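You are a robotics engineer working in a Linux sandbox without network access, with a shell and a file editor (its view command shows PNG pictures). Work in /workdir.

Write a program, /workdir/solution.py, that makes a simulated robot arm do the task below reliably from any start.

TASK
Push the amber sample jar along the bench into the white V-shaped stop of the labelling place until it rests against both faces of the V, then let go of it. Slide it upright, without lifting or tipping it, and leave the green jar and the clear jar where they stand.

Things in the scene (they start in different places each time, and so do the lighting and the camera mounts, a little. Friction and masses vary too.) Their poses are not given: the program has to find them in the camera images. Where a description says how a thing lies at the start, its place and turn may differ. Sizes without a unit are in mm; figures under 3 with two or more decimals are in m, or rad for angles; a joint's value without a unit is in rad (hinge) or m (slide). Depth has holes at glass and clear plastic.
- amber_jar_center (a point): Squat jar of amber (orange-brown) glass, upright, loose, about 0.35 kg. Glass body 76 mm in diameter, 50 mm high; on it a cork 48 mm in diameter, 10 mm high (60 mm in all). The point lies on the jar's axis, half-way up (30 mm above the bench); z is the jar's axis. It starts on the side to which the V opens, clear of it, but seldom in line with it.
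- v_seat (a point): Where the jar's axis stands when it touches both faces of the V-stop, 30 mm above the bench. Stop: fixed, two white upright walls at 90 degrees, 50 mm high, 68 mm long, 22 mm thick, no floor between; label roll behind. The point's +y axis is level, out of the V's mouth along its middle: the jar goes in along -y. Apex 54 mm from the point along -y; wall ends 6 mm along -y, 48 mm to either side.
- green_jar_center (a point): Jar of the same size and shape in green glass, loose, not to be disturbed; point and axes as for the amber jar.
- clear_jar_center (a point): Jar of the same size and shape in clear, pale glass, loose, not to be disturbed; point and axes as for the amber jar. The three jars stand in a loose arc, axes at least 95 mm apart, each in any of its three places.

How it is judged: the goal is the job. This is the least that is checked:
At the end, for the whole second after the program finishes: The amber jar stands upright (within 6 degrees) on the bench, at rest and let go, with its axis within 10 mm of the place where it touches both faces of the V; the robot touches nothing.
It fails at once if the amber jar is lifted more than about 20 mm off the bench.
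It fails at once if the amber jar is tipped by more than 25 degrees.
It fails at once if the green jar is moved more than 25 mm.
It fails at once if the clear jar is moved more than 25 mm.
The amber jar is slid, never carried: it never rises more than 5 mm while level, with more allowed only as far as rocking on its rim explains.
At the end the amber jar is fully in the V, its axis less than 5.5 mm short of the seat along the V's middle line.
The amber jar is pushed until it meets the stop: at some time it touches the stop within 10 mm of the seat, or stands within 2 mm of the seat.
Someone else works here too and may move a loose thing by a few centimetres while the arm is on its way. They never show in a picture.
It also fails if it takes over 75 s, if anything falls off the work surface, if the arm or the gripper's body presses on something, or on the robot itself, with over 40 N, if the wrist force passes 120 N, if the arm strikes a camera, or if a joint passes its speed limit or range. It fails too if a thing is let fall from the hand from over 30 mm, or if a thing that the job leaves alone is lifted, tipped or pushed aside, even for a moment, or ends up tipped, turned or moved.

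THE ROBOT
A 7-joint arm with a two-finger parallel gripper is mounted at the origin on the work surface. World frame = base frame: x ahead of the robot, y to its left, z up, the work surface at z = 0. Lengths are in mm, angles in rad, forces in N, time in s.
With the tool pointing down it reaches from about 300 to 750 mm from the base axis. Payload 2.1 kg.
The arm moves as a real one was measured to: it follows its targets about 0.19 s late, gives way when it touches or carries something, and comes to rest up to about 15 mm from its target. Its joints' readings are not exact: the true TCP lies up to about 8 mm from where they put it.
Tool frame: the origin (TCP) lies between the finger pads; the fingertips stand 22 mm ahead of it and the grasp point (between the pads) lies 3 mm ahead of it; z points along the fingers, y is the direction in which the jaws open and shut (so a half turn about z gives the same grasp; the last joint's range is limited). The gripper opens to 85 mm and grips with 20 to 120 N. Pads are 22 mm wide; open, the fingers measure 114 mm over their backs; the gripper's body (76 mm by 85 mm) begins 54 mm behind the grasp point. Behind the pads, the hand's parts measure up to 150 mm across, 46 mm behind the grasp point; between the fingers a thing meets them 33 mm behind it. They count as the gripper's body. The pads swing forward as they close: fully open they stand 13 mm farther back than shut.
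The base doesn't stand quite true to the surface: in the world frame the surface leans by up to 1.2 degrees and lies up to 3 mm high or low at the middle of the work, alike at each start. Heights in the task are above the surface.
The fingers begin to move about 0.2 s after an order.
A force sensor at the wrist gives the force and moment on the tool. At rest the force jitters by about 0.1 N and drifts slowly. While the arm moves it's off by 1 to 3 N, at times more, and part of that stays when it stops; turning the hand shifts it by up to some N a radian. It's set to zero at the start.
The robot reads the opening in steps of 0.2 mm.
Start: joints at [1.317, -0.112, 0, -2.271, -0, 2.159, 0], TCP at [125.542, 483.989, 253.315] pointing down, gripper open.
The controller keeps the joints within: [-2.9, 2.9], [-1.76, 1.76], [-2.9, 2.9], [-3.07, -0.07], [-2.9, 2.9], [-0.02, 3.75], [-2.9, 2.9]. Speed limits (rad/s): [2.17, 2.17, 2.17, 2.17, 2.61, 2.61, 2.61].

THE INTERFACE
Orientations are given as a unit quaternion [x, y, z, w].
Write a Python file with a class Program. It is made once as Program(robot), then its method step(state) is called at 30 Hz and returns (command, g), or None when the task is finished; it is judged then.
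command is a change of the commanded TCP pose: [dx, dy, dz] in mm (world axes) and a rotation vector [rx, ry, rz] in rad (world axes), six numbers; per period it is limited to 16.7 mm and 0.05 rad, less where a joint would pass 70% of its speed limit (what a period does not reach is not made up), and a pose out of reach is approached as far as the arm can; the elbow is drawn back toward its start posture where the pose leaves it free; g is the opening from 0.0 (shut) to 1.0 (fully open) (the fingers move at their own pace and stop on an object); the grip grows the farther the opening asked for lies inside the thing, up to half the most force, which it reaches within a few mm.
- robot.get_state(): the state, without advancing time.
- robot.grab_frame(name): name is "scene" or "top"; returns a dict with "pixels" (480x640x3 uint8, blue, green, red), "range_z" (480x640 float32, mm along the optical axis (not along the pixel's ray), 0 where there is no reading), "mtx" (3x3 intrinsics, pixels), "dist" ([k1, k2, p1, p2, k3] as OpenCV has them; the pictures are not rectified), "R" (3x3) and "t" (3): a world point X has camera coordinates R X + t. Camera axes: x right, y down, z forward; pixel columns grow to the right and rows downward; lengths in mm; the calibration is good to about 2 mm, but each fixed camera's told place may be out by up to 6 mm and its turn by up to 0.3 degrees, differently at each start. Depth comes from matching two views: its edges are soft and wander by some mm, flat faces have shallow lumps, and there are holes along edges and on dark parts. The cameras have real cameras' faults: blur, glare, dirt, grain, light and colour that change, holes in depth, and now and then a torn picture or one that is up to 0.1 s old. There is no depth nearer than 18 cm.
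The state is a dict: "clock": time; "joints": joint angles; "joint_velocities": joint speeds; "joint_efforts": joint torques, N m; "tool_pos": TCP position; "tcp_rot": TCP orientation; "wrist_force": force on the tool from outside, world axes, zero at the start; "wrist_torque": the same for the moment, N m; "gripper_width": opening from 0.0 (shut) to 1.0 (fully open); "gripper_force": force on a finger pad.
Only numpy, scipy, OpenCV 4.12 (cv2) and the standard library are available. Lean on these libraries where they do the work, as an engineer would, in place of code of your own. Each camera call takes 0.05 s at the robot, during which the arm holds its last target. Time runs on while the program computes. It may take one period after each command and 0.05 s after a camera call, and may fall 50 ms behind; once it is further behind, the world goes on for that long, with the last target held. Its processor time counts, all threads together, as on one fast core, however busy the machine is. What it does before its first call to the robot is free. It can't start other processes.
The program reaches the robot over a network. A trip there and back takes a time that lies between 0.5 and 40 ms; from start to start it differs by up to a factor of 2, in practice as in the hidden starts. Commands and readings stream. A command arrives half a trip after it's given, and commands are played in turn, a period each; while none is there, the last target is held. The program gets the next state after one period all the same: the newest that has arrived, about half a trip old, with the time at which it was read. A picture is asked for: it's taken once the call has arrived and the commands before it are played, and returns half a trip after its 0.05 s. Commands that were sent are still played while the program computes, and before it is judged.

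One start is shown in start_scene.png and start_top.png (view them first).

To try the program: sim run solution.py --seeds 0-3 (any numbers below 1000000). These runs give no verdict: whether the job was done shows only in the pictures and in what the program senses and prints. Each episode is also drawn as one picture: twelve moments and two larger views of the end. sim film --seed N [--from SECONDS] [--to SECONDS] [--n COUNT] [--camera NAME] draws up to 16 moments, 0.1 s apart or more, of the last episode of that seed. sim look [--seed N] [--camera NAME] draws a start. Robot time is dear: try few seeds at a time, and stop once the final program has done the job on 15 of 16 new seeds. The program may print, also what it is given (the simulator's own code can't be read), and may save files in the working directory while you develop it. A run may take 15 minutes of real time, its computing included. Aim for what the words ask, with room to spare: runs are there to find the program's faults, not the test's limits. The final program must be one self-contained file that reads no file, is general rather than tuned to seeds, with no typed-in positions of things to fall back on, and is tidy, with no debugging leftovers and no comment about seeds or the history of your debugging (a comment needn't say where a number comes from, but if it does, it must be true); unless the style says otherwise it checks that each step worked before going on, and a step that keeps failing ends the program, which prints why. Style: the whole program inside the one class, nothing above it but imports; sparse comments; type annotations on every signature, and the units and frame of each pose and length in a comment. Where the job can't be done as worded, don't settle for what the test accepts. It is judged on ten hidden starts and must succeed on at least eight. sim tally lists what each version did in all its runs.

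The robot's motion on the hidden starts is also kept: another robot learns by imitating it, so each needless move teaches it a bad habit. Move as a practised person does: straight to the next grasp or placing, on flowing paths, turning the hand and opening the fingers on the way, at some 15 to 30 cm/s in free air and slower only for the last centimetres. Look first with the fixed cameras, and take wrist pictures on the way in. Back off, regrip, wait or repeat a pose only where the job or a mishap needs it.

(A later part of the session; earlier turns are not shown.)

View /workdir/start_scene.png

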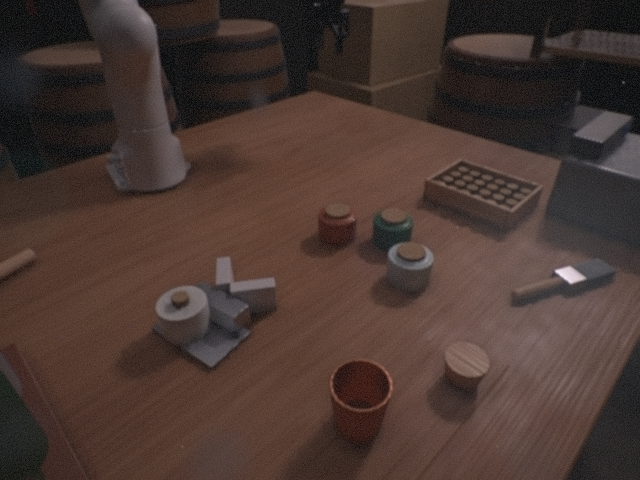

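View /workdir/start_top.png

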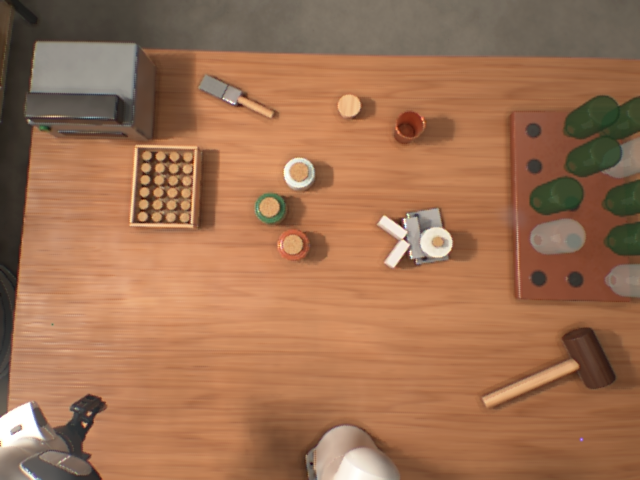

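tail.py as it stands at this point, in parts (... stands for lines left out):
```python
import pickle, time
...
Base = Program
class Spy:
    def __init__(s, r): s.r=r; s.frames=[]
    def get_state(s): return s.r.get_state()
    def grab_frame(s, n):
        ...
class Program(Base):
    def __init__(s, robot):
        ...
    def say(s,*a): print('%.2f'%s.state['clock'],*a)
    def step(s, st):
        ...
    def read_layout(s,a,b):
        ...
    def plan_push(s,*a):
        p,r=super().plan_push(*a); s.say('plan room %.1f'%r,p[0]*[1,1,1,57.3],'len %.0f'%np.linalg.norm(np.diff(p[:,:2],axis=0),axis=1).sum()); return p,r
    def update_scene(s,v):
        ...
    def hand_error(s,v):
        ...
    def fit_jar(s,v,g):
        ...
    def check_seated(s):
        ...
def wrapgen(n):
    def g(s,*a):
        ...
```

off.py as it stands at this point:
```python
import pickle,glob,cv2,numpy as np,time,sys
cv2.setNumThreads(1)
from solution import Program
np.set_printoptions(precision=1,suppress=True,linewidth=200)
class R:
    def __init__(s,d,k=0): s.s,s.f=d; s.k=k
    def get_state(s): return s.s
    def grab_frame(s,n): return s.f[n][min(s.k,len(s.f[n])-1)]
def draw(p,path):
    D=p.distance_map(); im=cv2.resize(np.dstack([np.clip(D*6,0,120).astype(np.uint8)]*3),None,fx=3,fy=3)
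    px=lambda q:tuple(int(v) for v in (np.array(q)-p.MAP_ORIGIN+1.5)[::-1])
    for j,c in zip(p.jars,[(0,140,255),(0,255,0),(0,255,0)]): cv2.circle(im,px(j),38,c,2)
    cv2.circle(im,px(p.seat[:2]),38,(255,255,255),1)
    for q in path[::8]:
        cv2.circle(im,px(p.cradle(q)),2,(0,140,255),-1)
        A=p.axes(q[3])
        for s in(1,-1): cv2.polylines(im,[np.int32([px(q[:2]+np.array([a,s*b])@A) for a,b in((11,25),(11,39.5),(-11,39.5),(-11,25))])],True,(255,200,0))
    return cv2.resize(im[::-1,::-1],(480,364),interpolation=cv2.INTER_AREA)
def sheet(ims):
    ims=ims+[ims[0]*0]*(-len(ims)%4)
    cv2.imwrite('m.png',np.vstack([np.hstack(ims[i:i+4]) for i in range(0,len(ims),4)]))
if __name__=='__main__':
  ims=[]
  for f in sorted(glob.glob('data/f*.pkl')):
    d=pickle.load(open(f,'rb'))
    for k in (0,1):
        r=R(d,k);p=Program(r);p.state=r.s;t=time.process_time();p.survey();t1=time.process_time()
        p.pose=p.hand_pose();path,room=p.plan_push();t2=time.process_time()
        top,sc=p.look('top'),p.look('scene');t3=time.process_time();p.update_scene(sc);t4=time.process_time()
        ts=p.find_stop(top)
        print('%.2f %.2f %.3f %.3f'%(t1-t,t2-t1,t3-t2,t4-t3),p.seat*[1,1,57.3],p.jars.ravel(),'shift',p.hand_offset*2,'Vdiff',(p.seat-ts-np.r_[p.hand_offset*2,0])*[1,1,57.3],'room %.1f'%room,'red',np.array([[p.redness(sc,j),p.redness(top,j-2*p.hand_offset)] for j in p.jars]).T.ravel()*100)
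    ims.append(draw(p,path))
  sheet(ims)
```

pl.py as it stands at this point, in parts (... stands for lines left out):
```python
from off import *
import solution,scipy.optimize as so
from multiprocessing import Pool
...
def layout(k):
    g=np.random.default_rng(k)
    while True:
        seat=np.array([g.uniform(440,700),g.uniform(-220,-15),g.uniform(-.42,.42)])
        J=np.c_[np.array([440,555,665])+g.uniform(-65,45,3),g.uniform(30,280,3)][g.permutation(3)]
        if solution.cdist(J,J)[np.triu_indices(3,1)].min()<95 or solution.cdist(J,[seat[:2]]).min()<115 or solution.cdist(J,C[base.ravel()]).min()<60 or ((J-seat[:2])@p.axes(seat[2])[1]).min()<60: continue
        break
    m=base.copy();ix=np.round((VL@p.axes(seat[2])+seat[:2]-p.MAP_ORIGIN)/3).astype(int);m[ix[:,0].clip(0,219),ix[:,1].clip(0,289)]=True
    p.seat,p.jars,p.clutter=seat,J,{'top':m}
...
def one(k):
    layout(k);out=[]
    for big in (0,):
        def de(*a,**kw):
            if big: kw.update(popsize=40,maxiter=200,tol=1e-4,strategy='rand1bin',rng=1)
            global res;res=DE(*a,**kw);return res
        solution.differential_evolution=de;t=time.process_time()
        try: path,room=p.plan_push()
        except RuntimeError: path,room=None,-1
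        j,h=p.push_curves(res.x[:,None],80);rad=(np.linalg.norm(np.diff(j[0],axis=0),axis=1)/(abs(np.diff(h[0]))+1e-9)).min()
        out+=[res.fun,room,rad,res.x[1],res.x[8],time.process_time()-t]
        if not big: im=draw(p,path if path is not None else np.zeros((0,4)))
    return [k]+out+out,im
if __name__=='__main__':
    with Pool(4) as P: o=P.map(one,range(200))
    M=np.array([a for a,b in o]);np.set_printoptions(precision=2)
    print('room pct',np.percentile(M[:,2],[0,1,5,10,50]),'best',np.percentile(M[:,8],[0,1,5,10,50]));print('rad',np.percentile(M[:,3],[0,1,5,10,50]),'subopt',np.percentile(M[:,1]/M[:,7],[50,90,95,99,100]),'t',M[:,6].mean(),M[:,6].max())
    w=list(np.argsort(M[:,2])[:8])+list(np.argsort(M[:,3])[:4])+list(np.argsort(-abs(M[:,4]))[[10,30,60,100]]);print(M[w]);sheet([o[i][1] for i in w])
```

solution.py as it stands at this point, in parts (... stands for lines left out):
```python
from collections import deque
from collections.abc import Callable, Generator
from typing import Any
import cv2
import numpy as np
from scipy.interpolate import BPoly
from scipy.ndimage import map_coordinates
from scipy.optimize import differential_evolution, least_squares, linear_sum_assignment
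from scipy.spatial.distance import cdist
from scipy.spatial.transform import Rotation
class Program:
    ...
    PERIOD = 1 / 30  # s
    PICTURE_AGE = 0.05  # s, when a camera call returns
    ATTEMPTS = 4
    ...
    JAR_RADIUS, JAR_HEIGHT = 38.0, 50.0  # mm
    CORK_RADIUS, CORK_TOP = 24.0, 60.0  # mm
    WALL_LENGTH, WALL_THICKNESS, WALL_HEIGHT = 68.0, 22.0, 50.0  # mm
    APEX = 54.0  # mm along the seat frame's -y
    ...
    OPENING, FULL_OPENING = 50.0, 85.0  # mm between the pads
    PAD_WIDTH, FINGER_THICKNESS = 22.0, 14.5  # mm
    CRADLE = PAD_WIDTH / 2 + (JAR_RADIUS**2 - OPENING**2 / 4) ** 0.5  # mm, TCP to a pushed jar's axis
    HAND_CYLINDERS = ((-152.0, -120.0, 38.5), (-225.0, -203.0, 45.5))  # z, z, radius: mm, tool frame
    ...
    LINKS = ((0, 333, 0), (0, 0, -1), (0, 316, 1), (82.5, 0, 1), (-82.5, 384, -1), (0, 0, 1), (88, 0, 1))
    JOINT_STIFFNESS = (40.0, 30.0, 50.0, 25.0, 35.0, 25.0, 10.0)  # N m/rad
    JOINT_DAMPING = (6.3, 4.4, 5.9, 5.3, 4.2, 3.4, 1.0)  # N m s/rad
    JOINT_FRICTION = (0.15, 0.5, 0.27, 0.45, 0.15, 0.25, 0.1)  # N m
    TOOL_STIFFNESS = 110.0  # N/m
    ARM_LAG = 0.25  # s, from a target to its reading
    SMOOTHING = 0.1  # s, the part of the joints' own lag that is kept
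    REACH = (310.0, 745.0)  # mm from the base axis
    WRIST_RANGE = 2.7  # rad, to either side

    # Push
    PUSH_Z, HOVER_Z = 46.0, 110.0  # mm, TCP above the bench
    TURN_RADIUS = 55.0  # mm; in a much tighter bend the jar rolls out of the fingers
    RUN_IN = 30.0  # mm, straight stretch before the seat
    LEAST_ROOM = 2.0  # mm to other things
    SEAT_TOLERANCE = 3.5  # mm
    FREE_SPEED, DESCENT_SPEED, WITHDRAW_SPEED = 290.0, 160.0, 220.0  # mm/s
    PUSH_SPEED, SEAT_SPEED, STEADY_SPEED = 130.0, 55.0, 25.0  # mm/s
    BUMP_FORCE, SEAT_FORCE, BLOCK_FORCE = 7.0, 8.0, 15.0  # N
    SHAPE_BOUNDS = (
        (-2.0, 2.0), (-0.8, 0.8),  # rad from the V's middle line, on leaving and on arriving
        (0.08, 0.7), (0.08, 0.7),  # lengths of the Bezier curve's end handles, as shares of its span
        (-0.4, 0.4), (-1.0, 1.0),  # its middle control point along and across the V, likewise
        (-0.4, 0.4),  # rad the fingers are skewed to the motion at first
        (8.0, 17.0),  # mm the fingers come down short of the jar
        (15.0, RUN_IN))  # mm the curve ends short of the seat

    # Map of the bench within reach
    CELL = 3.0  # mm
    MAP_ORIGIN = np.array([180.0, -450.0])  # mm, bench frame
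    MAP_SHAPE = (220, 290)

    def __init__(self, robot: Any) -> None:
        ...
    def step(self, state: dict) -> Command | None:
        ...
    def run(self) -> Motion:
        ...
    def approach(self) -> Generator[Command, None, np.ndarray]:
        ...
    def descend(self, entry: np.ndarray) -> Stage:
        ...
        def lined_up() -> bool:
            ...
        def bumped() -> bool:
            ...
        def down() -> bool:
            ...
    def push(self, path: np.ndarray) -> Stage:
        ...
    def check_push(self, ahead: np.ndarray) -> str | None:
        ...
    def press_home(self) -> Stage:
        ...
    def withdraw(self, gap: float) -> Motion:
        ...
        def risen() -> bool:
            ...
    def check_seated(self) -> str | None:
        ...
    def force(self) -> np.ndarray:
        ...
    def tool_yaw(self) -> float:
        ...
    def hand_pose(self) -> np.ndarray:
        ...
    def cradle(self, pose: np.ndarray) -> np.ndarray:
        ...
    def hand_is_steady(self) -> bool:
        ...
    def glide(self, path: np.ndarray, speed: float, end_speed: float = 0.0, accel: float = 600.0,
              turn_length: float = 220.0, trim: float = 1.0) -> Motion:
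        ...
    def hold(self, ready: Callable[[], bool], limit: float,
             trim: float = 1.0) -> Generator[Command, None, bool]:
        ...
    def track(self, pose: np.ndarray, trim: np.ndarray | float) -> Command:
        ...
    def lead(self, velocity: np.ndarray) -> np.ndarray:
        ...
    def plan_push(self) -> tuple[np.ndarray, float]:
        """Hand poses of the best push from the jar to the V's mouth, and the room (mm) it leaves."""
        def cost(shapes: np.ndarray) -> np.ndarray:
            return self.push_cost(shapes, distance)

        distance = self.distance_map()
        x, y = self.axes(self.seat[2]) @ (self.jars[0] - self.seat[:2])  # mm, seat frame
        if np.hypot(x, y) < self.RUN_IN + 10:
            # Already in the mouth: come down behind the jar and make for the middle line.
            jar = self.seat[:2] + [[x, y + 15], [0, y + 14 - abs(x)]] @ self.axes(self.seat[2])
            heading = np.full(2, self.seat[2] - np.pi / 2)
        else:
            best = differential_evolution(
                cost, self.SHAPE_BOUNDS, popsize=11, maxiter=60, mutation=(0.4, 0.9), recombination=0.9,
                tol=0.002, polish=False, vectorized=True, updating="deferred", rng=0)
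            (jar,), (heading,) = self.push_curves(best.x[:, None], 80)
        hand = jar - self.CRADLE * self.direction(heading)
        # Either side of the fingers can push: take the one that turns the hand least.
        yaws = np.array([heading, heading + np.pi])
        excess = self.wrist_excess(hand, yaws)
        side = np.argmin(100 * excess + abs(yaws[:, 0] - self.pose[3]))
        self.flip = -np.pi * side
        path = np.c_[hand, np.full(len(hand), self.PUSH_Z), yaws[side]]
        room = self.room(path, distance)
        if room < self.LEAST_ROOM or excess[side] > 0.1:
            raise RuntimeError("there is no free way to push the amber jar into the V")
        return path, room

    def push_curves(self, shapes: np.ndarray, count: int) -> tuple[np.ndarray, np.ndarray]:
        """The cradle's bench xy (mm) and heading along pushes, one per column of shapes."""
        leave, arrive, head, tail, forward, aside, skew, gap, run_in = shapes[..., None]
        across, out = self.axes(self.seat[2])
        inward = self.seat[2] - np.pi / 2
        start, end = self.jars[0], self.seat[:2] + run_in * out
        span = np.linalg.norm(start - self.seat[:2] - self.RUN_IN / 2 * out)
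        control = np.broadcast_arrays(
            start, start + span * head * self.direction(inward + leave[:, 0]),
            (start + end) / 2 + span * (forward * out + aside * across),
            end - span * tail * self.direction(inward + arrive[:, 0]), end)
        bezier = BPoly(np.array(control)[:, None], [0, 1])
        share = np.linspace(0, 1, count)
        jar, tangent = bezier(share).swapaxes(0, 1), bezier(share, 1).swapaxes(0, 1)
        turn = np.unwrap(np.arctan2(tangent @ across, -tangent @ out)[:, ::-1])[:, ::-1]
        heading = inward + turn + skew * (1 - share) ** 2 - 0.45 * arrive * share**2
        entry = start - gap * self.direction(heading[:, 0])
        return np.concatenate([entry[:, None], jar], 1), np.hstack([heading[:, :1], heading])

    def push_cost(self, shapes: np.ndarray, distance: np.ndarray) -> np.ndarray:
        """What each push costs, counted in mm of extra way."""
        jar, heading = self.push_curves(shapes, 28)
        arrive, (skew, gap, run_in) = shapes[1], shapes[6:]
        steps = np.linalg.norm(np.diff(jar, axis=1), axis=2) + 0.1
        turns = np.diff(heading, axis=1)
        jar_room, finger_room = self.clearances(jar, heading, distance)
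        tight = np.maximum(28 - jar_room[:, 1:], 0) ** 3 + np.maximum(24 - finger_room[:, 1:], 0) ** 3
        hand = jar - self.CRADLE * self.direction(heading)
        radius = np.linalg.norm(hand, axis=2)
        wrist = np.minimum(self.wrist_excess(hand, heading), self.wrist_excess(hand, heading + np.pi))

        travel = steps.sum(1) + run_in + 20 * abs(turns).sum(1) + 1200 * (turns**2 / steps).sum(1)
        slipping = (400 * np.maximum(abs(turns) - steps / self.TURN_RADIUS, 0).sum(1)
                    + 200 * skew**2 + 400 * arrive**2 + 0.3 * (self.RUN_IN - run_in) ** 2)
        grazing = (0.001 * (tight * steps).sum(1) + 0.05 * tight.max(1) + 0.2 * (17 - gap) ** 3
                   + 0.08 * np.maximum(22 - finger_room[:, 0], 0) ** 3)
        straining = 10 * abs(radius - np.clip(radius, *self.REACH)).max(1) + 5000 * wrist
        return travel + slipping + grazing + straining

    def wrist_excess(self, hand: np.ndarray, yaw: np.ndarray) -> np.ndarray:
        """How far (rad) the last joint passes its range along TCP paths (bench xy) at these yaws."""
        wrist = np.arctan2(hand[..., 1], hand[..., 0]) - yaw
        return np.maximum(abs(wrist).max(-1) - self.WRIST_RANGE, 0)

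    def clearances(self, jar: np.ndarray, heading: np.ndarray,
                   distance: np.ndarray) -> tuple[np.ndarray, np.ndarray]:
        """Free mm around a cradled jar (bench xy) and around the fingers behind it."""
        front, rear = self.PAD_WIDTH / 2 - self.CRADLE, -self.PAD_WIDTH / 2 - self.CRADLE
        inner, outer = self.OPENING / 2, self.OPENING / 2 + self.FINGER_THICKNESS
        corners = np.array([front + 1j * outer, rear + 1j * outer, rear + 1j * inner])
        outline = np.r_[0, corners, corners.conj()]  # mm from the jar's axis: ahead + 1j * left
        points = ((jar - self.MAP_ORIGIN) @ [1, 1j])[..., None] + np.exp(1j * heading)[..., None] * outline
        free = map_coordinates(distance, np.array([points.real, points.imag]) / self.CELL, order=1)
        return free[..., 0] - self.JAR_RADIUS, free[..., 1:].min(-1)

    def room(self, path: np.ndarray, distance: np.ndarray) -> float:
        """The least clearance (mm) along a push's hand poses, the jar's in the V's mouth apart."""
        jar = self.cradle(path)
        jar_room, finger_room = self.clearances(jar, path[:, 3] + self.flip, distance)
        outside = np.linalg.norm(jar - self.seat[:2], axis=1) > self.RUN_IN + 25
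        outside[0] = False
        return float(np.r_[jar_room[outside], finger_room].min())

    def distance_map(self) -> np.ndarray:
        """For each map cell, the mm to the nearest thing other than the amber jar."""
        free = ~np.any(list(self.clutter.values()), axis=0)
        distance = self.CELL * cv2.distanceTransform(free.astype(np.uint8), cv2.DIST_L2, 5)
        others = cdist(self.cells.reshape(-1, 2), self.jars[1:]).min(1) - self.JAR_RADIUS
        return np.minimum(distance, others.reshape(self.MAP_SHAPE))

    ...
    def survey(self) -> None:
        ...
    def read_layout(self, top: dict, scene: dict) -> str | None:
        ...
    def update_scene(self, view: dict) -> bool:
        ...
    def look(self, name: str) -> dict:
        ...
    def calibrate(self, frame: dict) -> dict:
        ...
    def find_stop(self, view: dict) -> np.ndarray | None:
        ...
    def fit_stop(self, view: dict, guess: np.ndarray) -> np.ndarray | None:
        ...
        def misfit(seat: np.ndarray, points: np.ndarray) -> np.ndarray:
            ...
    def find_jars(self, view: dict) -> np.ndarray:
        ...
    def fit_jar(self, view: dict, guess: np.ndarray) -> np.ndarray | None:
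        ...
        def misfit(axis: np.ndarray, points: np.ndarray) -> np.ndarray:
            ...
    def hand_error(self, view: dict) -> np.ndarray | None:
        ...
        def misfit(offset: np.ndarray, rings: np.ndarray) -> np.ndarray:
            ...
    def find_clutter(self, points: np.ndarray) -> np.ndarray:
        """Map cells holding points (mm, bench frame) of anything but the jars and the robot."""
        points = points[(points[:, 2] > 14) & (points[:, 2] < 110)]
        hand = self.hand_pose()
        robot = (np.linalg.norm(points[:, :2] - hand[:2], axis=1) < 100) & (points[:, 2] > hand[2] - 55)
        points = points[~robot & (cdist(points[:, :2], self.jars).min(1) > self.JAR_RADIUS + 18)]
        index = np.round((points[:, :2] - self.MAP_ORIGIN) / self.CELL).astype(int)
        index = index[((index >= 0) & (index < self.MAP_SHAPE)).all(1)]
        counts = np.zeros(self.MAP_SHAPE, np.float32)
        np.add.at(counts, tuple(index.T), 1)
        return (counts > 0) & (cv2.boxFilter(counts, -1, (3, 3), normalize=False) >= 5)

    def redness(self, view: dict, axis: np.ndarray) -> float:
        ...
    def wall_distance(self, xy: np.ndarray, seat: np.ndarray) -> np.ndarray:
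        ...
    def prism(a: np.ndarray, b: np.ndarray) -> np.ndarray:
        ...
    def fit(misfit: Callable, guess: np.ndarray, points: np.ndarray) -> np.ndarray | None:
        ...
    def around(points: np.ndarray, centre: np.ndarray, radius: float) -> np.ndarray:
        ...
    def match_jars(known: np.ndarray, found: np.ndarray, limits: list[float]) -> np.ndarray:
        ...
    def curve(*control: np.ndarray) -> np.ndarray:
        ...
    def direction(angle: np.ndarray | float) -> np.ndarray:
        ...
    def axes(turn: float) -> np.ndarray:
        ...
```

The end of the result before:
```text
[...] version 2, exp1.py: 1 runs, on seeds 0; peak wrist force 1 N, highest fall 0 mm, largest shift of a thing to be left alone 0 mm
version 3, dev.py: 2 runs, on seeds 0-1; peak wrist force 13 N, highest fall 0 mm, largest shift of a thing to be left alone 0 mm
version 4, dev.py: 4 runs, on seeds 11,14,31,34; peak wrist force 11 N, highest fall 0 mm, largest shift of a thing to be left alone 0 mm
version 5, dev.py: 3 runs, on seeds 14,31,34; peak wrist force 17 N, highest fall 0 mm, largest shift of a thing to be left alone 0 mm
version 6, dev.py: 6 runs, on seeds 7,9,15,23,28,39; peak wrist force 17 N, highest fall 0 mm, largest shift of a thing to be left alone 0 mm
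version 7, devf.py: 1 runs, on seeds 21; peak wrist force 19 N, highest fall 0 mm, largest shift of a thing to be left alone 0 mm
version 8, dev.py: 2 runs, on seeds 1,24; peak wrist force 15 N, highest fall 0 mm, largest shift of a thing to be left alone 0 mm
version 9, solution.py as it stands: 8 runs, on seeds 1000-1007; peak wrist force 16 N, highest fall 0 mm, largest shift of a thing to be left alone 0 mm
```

```bash
cd /workdir; sim run solution.py --seeds 1008-1015; sim tally | tail -1; cat > ends.py <<'E'
import cv2,glob,numpy as np
ims=[]
for s in range(1000,1016):
    i=cv2.imread(sorted(glob.glob(f'pics/film_*_{s}.png'))[-1])[675+130:675+430,600+90:600+490]
    i=cv2.resize(i,(480,360),interpolation=cv2.INTER_CUBIC);cv2.putText(i,str(s),(5,350),0,.8,(255,255,255),2);ims.append(i)
cv2.imwrite('m.png',np.vstack([np.hstack(ims[k:k+4]) for k in range(0,16,4)]))
E
python3 ends.py
```

View /workdir/m.png

```text
seed 1008: ran (1.53 s, 0.12 s of it while the program computed)
  peaks (forces smoothed over 0.04 s; joint_speed as a share of its limit): {'wrist_N': 0.04, 'joint_speed': 0.0}
  printed:
    Stopped: there is no free way to push the amber jar into the V
seed 1009: ran (14.41 s, 0.23 s of it while the program computed)
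  peaks (forces smoothed over 0.04 s; joint_speed as a share of its limit): {'wrist_N': 16.19, 'joint_speed': 0.46}; upsets: ['amber_jar was moved 32 mm at 1.8 s']
  printed:
    The amber jar rests in the V.
seed 1010: ran (9.26 s, 0.1 s of it while the program computed)
  peaks (forces smoothed over 0.04 s; joint_speed as a share of its limit): {'wrist_N': 15.19, 'joint_speed': 0.31}
  printed:
    The amber jar rests in the V.
seed 1011: ran (4.03 s, 0.15 s of it while the program computed)
  peaks (forces smoothed over 0.04 s; joint_speed as a share of its limit): {'wrist_N': 1.45, 'joint_speed': 0.42}; upsets: ['amber_jar was moved 32 mm at 2.1 s']
  printed:
    Stopped: there is no free way to push the amber jar into the V
seed 1012: ran (10.54 s, 0.23 s of it while the program computed)
  peaks (forces smoothed over 0.04 s; joint_speed as a share of its limit): {'wrist_N': 15.57, 'joint_speed': 0.38}
  printed:
    The amber jar rests in the V.
seed 1013: ran (10.75 s, 0.37 s of it while the program computed)
  peaks (forces smoothed over 0.04 s; joint_speed as a share of its limit): {'wrist_N': 15.06, 'joint_speed': 0.32}; upsets: ['amber_jar was moved 30 mm at 2.5 s']
  printed:
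    The amber jar rests in the V.
seed 1014: ran (9.38 s, 0.12 s of it while the program computed)
  peaks (forces smoothed over 0.04 s; joint_speed as a share of its limit): {'wrist_N': 15.48, 'joint_speed': 0.45}
  printed:
    The amber jar rests in the V.
seed 1015: ran (11.48 s, 0.27 s of it while the program computed)
  peaks (forces smoothed over 0.04 s; joint_speed as a share of its limit): {'wrist_N': 14.92, 'joint_speed': 0.26}; upsets: ['amber_jar was moved 29 mm at 2.0 s']
  printed:
    The amber jar rests in the V.
seed 1009 drawn, picture: /workdir/pics/film_43_1009.png
seed 1010 drawn, picture: /workdir/pics/film_43_1010.png
seed 1011 drawn, picture: /workdir/pics/film_43_1011.png
seed 1012 drawn, picture: /workdir/pics/film_43_1012.png
seed 1013 drawn, picture: /workdir/pics/film_43_1013.png
seed 1014 drawn, picture: /workdir/pics/film_43_1014.png
seed 1015 drawn, picture: /workdir/pics/film_43_1015.png
8 run
version 9, solution.py as it stands: 16 runs, on seeds 1000-1015; peak wrist force 16 N, highest fall 0 mm, largest shift of a thing to be left alone 0 mm
Traceback (most recent call last):
  File "/workdir/ends.py", line 4, in <module>
    i=cv2.imread(sorted(glob.glob(f'pics/film_*_{s}.png'))[-1])[675+130:675+430,600+90:600+490]
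                 ~~~~~~~~~~~~~~~~~~~~~~~~~~~~~~~~~~~~~~~~~^^^^
IndexError: list index out of range
```

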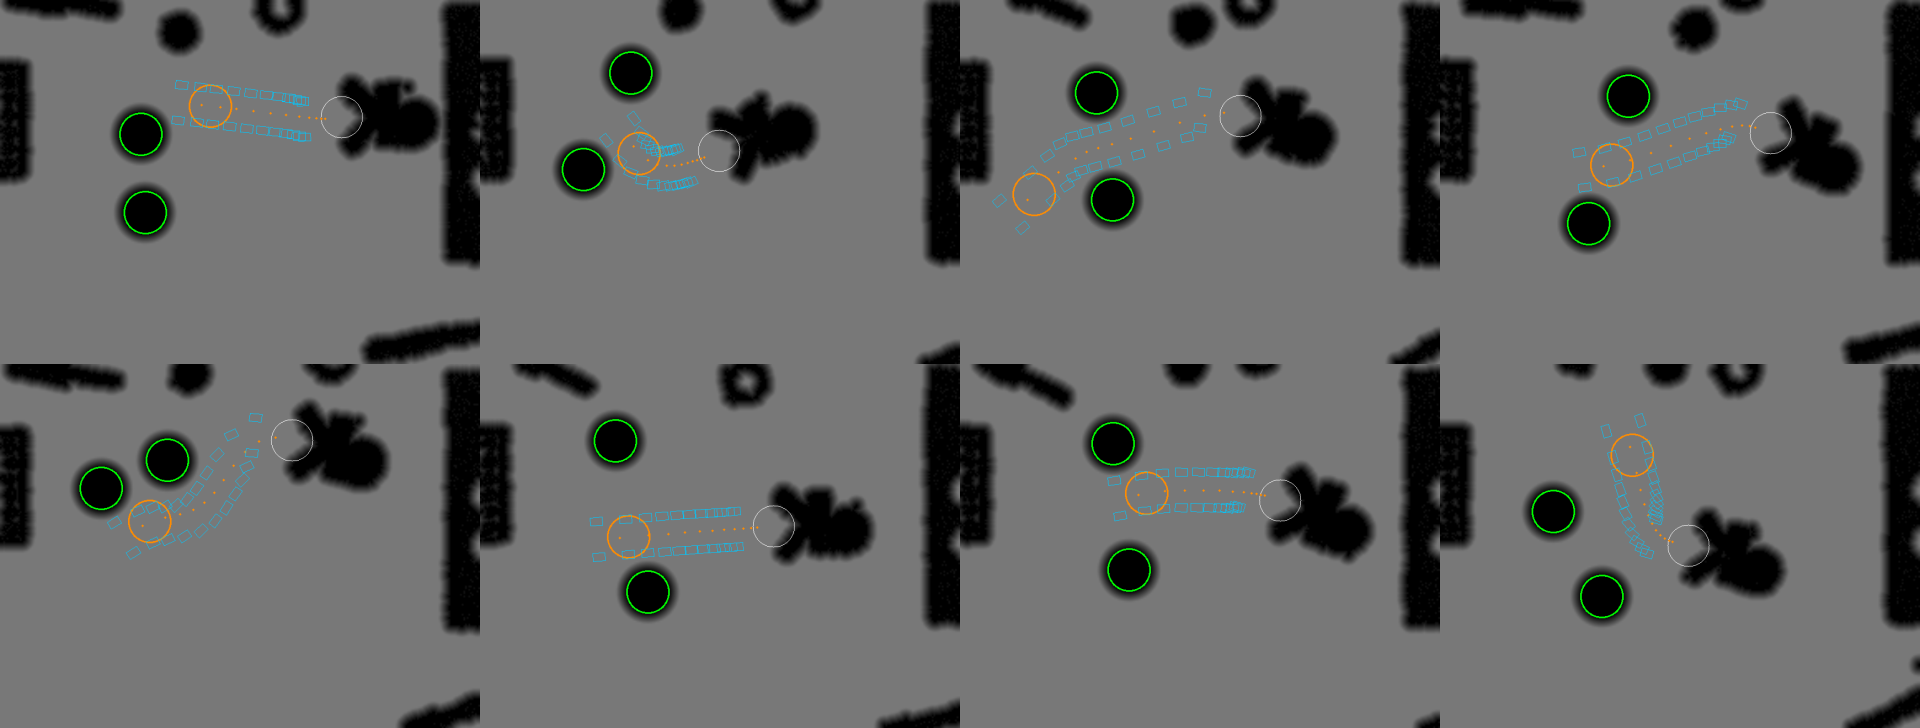

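```bash
cd /workdir; mv data/r*.pkl old/; sed -i "s/p,r=super().plan_push(\*a); s.say/s.say('planning',s.seat*[1,1,57.3],s.jars.ravel()); p,r=super().plan_push(*a); s.say/" tail.py; cat solution.py tail.py > dev.py; sim run dev.py --seeds 1008,1011; cat > rp.py <<'E'
import pickle,sys,glob,numpy as np,solution
from off import *
class Q:
    def grab_frame(s,n): s.f=s.fr.pop(0); s.s=s.f[2]; return s.f[1]
    def get_state(s): return s.s
def load(f,upd=1):
    log,fr=pickle.load(open(f,'rb')); q=Q();q.fr=fr;p=Program(q);p.state=log[0]['st'];p.survey();p.pose=p.hand_pose()
    if upd and q.fr: p.update_scene(p.look('scene'))
    return p
if __name__=='__main__':
  ims=[]
  for f in sys.argv[1:]:
    for upd in (0,1):
        p=load(f,upd);p.LEAST_ROOM=-99;path,room=p.plan_push();print(f,p.seat,p.jars.ravel(),room,solution.cdist(p.jars,np.vstack([p.jars,p.seat[:2]])).ravel());ims.append(draw(p,path))
  sheet(ims)
E
python3 rp.py data/r*.pkl
```

View /workdir/m.png

View /workdir/pics/film_43_1009.png

```text
seed 1008: ran (1.56 s, 0.15 s of it while the program computed)
  peaks (forces smoothed over 0.04 s; joint_speed as a share of its limit): {'wrist_N': 0.04, 'joint_speed': 0.0}
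  printed:
    0.11 layout None [491.8   1.8  17.7] [518.8 282.6 652.5 165.5 442.6 109.8] [-4.4  0.1]
    0.11 planning [491.8   1.8  17.7] [518.8 282.6 652.5 165.5 442.6 109.8]
    Stopped: there is no free way to push the amber jar into the V
    0.11 end
    /workdir/data/r492_2.pkl
seed 1011: ran (4.05 s, 0.17 s of it while the program computed)
  peaks (forces smoothed over 0.04 s; joint_speed as a share of its limit): {'wrist_N': 1.43, 'joint_speed': 0.42}; upsets: ['amber_jar was moved 32 mm at 2.1 s']
  printed:
    0.11 layout None [600.2  12.2   5.5] [491.1 144.5 386.2 122.8 637.7 164.4] [-4.7 -1.6]
    0.11 planning [600.2  12.2   5.5] [491.1 144.5 386.2 122.8 637.7 164.4]
    0.11 plan room 17.2 [458.7 189.5  46.  125.8] len 173
    2.67 hand [-2.9  1.8] at [ 0.1 -3.9 16.9 -0. ]
    2.67 update True [-30.1 -10.8   1.3   0.8  -0.    0.1] in cradle [  3.7 -28.1]
    2.67 planning [600.2  12.2   5.5] [461.1 133.7 387.5 123.6 637.6 164.5]
    Stopped: there is no free way to push the amber jar into the V
    2.67 end
    /workdir/data/r600_12.pkl
seed 1011 drawn, picture: /workdir/pics/film_45_1011.png
2 run
data/r492_2.pkl [491.8   1.8   0.3] [518.8 282.6 652.5 165.5 442.6 109.8] -6.807150797643847 [  0.  177.7 188.8 282.1 177.7   0.  217.1 229.4 188.8 217.1   0.  118.7]
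data/r492_2.pkl [491.8   1.8   0.3] [518.8 282.6 652.5 165.5 442.6 109.8] -6.807150797643847 [  0.  177.7 188.8 282.1 177.7   0.  217.1 229.4 188.8 217.1   0.  118.7]
data/r600_12.pkl [600.2  12.2   0.1] [491.1 144.5 386.2 122.8 637.7 164.4] 17.224903517698642 [  0.  107.2 147.9 171.5 107.2   0.  254.9 240.9 147.9 254.9   0.  156.8]
data/r600_12.pkl [600.2  12.2   0.1] [461.1 133.7 387.5 123.6 637.6 164.5] -1.6977902858115428 [  0.   74.3 179.2 184.8  74.3   0.  253.5 240.1 179.2 253.5   0.  156.8]
```

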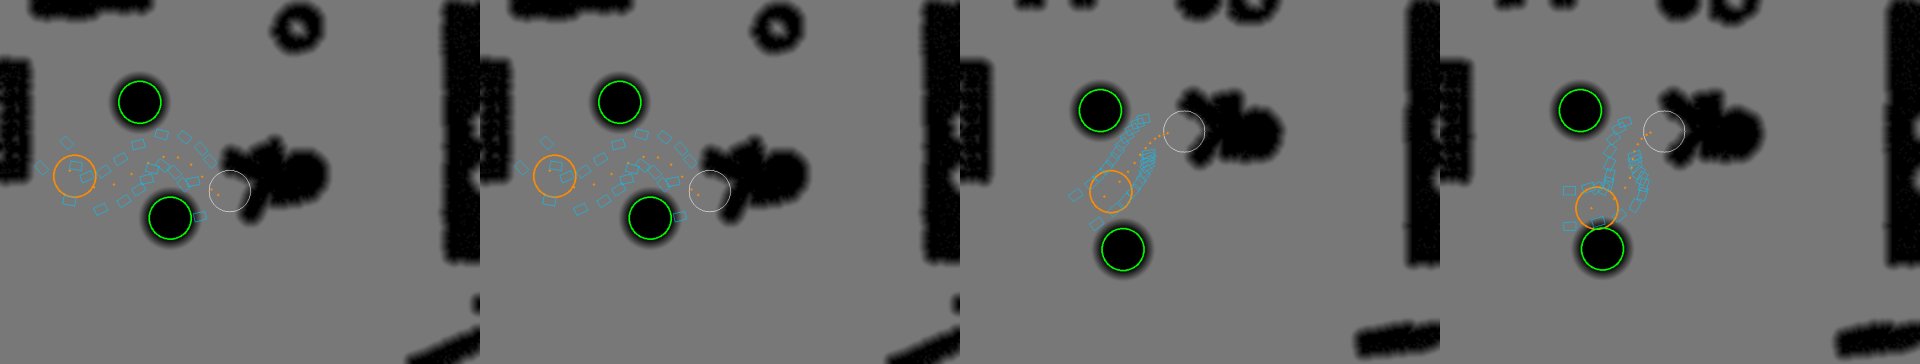

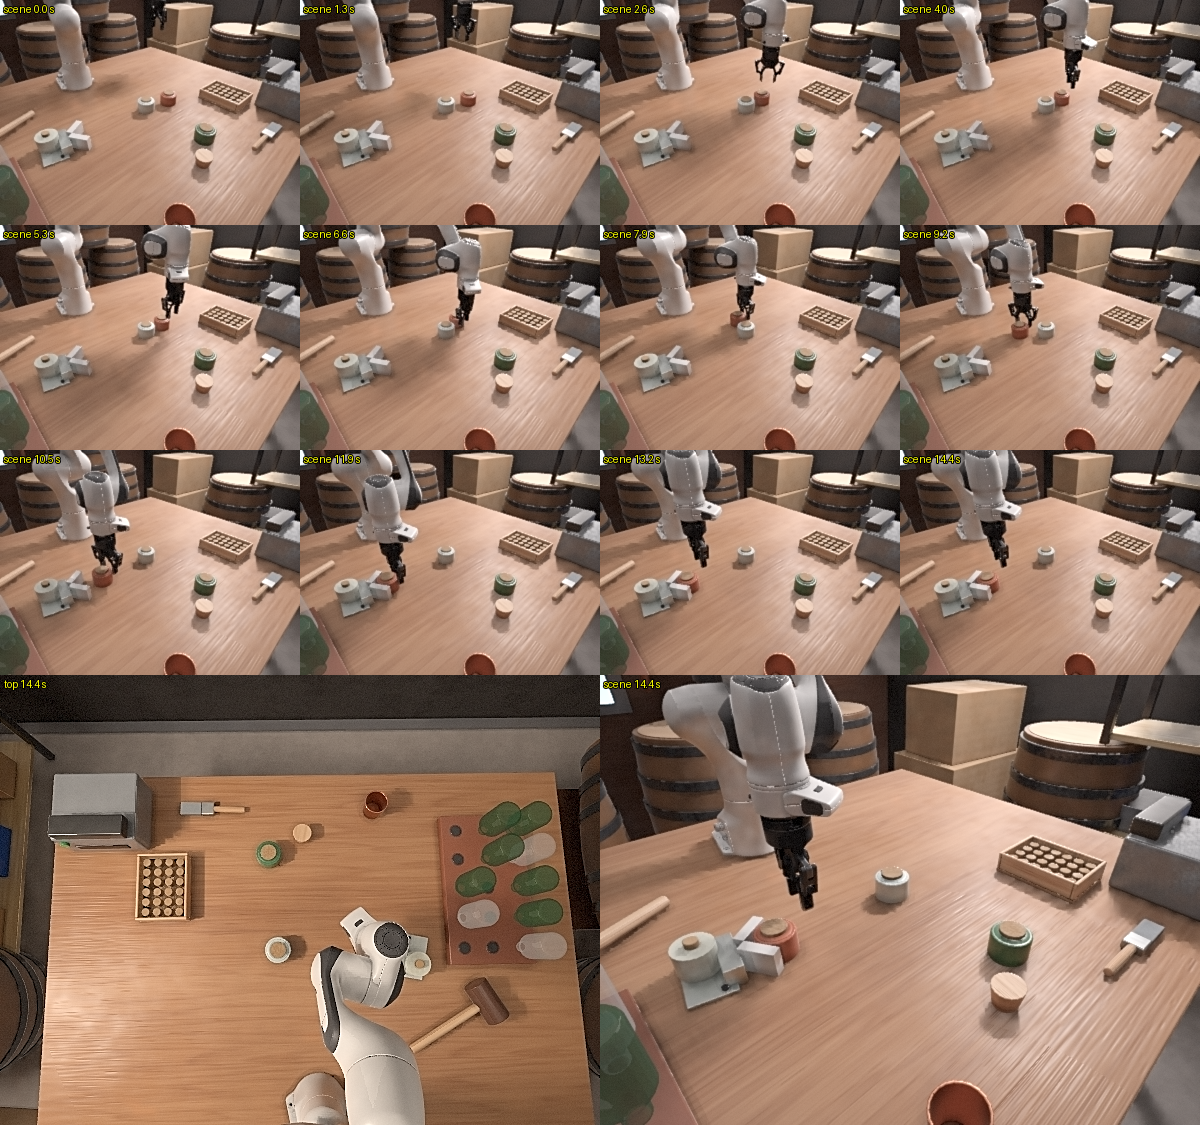

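```bash
cd /workdir; cp solution.py v9.py; python3 - <<'E'
s=open('solution.py').read()
def rep(a,b):
    global s
    assert s.count(a)==1,a
    s=s.replace(a,b)
def between(a,b,new):
    global s
    i=s.index(a); j=s.index(b,i); s=s[:i]+new+s[j:]
rep('(-2.0, 2.0), (-0.8, 0.8),','(-2.2, 2.2), (-0.9, 0.9),')
rep('''        (-0.4, 0.4),  # rad the fingers are skewed to the motion at first
''','''        (-0.4, 0.4), (-0.4, 0.4),  # rad the fingers are skewed to the motion, at first and midway
''')
rep('(15.0, RUN_IN))','(3.0, RUN_IN))')
rep('RUN_IN = 30.0  # mm, straight stretch before the seat','RUN_IN = 30.0  # mm, straight stretch before the seat where there is room for it')
between("        # Either side of the fingers","    def push_curves",'''        side = np.argmin(self.side_costs(hand, heading))
        self.flip = -np.pi * side
        path = np.c_[hand, np.full(len(hand), self.PUSH_Z), heading - self.flip]
        room = self.room(path, distance)
        if room < self.LEAST_ROOM or self.wrist_excess(hand, path[:, 3]) > 0.1:
            raise RuntimeError("there is no free way to push the amber jar into the V")
        return path, room

''')
rep('aside, skew, gap, run_in = shapes[..., None]','aside, skew, mid_skew, gap, run_in = shapes[..., None]')
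rep('''        heading = inward + turn + skew * (1 - share) ** 2 - 0.45 * arrive * share**2
''','''        heading = (inward + turn + skew * (1 - share) ** 2 + 2 * mid_skew * share * (1 - share)
                   - 0.4 * arrive * share**2)
''')
between('        arrive, (skew, gap, run_in)','    def wrist_excess','''        arrive, (skew, mid_skew, gap, run_in) = shapes[1], shapes[6:]
        steps = np.linalg.norm(np.diff(jar, axis=1), axis=2) + 0.1
        turns = np.diff(heading, axis=1)
        jar_room, finger_room = self.clearances(jar, heading, distance)
        tight = (np.maximum(28 - jar_room, 0) ** 3 + np.maximum(24 - finger_room, 0) ** 3)[:, 2:]
        hand = jar - self.CRADLE * self.direction(heading)
        radius = np.linalg.norm(hand, axis=2)

        travel = steps.sum(1) + run_in + 20 * abs(turns).sum(1) + 1200 * (turns**2 / steps).sum(1)
        slipping = (400 * np.maximum(abs(turns) - steps / self.TURN_RADIUS, 0).sum(1)
                    + 200 * (skew**2 + mid_skew**2) + 400 * arrive**2 + 0.2 * (self.RUN_IN - run_in) ** 2)
        grazing = (0.001 * (tight * steps).sum(1) + 0.05 * tight.max(1) + 0.2 * (17 - gap) ** 3
                   + 0.08 * np.maximum(22 - finger_room[:, 0], 0) ** 3
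                   + 15 * np.maximum(10 - finger_room.min(1), 0) ** 2)
        straining = 10 * abs(radius - np.clip(radius, *self.REACH)).max(1)
        return travel + slipping + grazing + straining + self.side_costs(hand, heading).min(0)

    def side_costs(self, hand: np.ndarray, heading: np.ndarray) -> np.ndarray:
        """The costs of pushing with the tool's +x and with its -x side along TCP paths (bench xy)."""
        yaws = np.array([heading, heading + np.pi])
        turn_alone = abs(yaws[..., 0] - self.pose[3]) - np.linalg.norm(hand[..., 0, :] - self.pose[:2], axis=-1) / 300
        return 5000 * self.wrist_excess(hand, yaws) + 80 * np.logaddexp(0, 3 * turn_alone) / 3

''')
between('        """Free mm around a cradled','    def distance_map','''        """Free mm around a cradled jar (bench xy) and the fingers, along pushes and then in the seat."""
        seated = np.broadcast_to(self.seat[:2] + self.axes(self.seat[2])[1], jar[..., :1, :].shape)
        jar, heading = np.concatenate([jar, seated], -2), np.concatenate([heading, heading[..., -1:]], -1)
        front, rear = self.PAD_WIDTH / 2 - self.CRADLE, -self.PAD_WIDTH / 2 - self.CRADLE
        inner, outer = self.OPENING / 2, self.OPENING / 2 + self.FINGER_THICKNESS
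        corners = np.array([front + 1j * outer, rear + 1j * outer, rear + 1j * inner])
        outline = np.r_[corners, corners.conj()]  # mm from the jar's axis: ahead + 1j * left
        axis = (jar - self.MAP_ORIGIN) @ [1, 1j] / self.CELL
        fingers = axis[..., None] + np.exp(1j * heading)[..., None] * outline / self.CELL
        to_things = map_coordinates(distance[0], [axis.real, axis.imag], order=1) - self.JAR_RADIUS
        # Near the seat the jar is meant to close in on the walls, so their gap counts for more.
        to_seat = np.linalg.norm(jar - self.seat[:2], axis=-1)
        to_walls = self.wall_distance(jar.reshape(-1, 2), self.seat).reshape(to_seat.shape) - self.JAR_RADIUS
        return (np.minimum(to_things, to_walls * np.maximum(1, 60 / (to_seat + 0.1))),
                map_coordinates(distance[1], [fingers.real, fingers.imag], order=1).min(-1))

    def room(self, path: np.ndarray, distance: np.ndarray) -> float:
        """The least clearance (mm) along a push's hand poses; the jar may touch things where it stands."""
        jar = self.cradle(path)
        jar_room, finger_room = self.clearances(jar, path[:, 3] + self.flip, distance)
        away = np.linalg.norm(jar - self.jars[0], axis=1) > 30
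        return float(np.r_[jar_room[:-1][away], finger_room].min())

''')
rep('the mm to the nearest thing other than the amber jar."""','the mm to the nearest thing but the amber jar: without and with the walls."""')
rep('''        return np.minimum(distance, others.reshape(self.MAP_SHAPE))
''','''        distance = np.minimum(distance, others.reshape(self.MAP_SHAPE))
        walls = self.wall_distance(self.cells.reshape(-1, 2), self.seat).reshape(self.MAP_SHAPE)
        return np.array([distance, np.minimum(distance, walls)])
''')
rep('of anything but the jars and the robot."""','of anything but the jars, the walls and the robot."""')
rep('''        points = points[~robot & (cdist(points[:, :2], self.jars).min(1) > self.JAR_RADIUS + 18)]
''','''        jars = cdist(points[:, :2], self.jars).min(1) < self.JAR_RADIUS + 18
        points = points[~robot & ~jars & (self.wall_distance(points[:, :2], self.seat) > 14)]
''')
rep('popsize=11, maxiter=60','popsize=10, maxiter=70')
between('        turn_alone = abs','    def wrist_excess','''        way = np.linalg.norm(hand[..., 0, :] - self.pose[:2], axis=-1)  # mm; turning on the way is cheap
        turn = abs(yaws[..., 0] - self.pose[3])
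        return 5000 * self.wrist_excess(hand, yaws) + 80 * turn / (1 + way / 100)

''')
open('solution.py','w').write(s)
t=open('off.py').read().replace("D=p.distance_map();","D=p.distance_map()[1];");open('off.py','w').write(t)
t=open('pl.py').read()
t=t.replace("g.uniform(440,700),g.uniform(-220,-15)","g.uniform(420,700),g.uniform(-230,20)").replace("[440,555,665])+g.uniform(-65,45,3),g.uniform(30,280,3)","[430,550,665])+g.uniform(-60,50,3),g.uniform(30,285,3)").replace("<115 or","<112 or")
t=t.replace("        break\n","""        if k%2:
            J[0]+=g.uniform(18,35)*p.direction(g.uniform(0,6.3))
            if solution.cdist(J[:1],J[1:]).min()<75 or p.wall_distance(J[:1],seat)[0]<40: continue
        break
""").replace("res.x[1],res.x[8]","res.x[1],res.x[9]").replace("range(200)","range(300)").replace("try: path","p.LEAST_ROOM=-99\n        try: path").replace("path,room=None,-1","path,room=None,-99").replace("for big in (0,)","for big in ((0,1) if k%5==0 else (0,))").replace("[k]+out+out,im","([k]+out+out)[:13],im").replace("w=list(np.argsort(M[:,2])[:8])+list(np.argsort(M[:,3])[:4])","print((M[:,2]<2).mean(),(M[:,2]<6).mean());w=list(np.argsort(M[:,2])[:24:2])").replace("[[10,30,60,100]]","[[20,40,80,150]]")
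open('pl.py','w').write(t)
E
export OMP_NUM_THREADS=1 OPENBLAS_NUM_THREADS=1; python3 rp.py data/r*.pkl; cp m.png m2.png;  time python3 pl.py | cut -c1-100
```

View /workdir/m2.png

View /workdir/m.png

```text
data/r492_2.pkl [491.8   1.8   0.3] [518.8 282.6 652.5 165.5 442.6 109.8] 6.702720931992602 [  0.  177.7 188.8 282.1 177.7   0.  217.1 229.4 188.8 217.1   0.  118.7]
data/r492_2.pkl [491.8   1.8   0.3] [518.8 282.6 652.5 165.5 442.6 109.8] 6.702720931992602 [  0.  177.7 188.8 282.1 177.7   0.  217.1 229.4 188.8 217.1   0.  118.7]
data/r600_12.pkl [600.2  12.2   0.1] [491.1 144.5 386.2 122.8 637.7 164.4] 20.808842616017166 [  0.  107.2 147.9 171.5 107.2   0.  254.9 240.9 147.9 254.9   0.  156.8]
data/r600_12.pkl [600.2  12.2   0.1] [461.1 133.7 387.5 123.6 637.6 164.5] 7.090215463896537 [  0.   74.3 179.2 184.8  74.3   0.  253.5 240.1 179.2 253.5   0.  156.8]
room pct [-8.41 -4.13  9.66 15.34 24.85] best [-8.41 -4.13  9.68 15.34 24.7 ]
rad [ 4.74 15.63 43.9  50.36 67.18] subopt [1.   1.   1.   1.01 1.03] t 0.2419096290299998 0.5969284
0.02 0.02666666666666667
[[   37.   10437.86    -8.41    97.35    -0.76    13.19     0.46 10437.86    -8.41    97.35    -0.76
 [  242.    6656.94    -4.49    32.3      0.26    13.91     0.48  6656.94    -4.49    32.3      0.26
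 [  160.    5405.2     -3.37     4.84    -0.25    10.84     0.46  5230.98    -0.95     8.      -0.36
 [  238.    2552.81     4.55    55.28     0.4     24.86     0.58  2552.81     4.55    55.28     0.4 
 [   84.    1716.24     7.18    52.1      0.37    13.37     0.31  1716.24     7.18    52.1      0.37
 [  286.    1427.19     7.62    17.21    -0.2      4.85     0.3   1427.19     7.62    17.21    -0.2 
 [   71.     969.69     9.25    52.83     0.06    27.27     0.31   969.69     9.25    52.83     0.06
 [   23.    1151.28     9.61    21.62     0.01    15.55     0.52  1151.28     9.61    21.62     0.01
 [   45.     358.2     10.08    55.94    -0.09    27.78     0.59   358.52    10.05    54.29    -0.09
 [   59.     698.35    11.5     45.85    -0.09    27.39     0.49   698.35    11.5     45.85    -0.09
 [  287.     828.23    12.42    28.13    -0.29    18.42     0.47   828.23    12.42    28.13    -0.29
 [   49.     781.32    12.61    45.15     0.06    28.15     0.38   781.32    12.61    45.15     0.06
 [  234.     699.71    19.95    52.97     0.3     22.89     0.2    699.71    19.95    52.97     0.3 
 [  146.     544.89    20.59    52.86     0.18    23.57     0.27   544.89    20.59    52.86     0.18
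 [  197.     629.1     24.33    53.94     0.09    26.75     0.36   629.1     24.33    53.94     0.09
 [   39.     413.8     25.04    58.11    -0.06    29.59     0.35   413.8     25.04    58.11    -0.06

real	1m43.379s
user	6m37.102s
sys	0m1.503s
```

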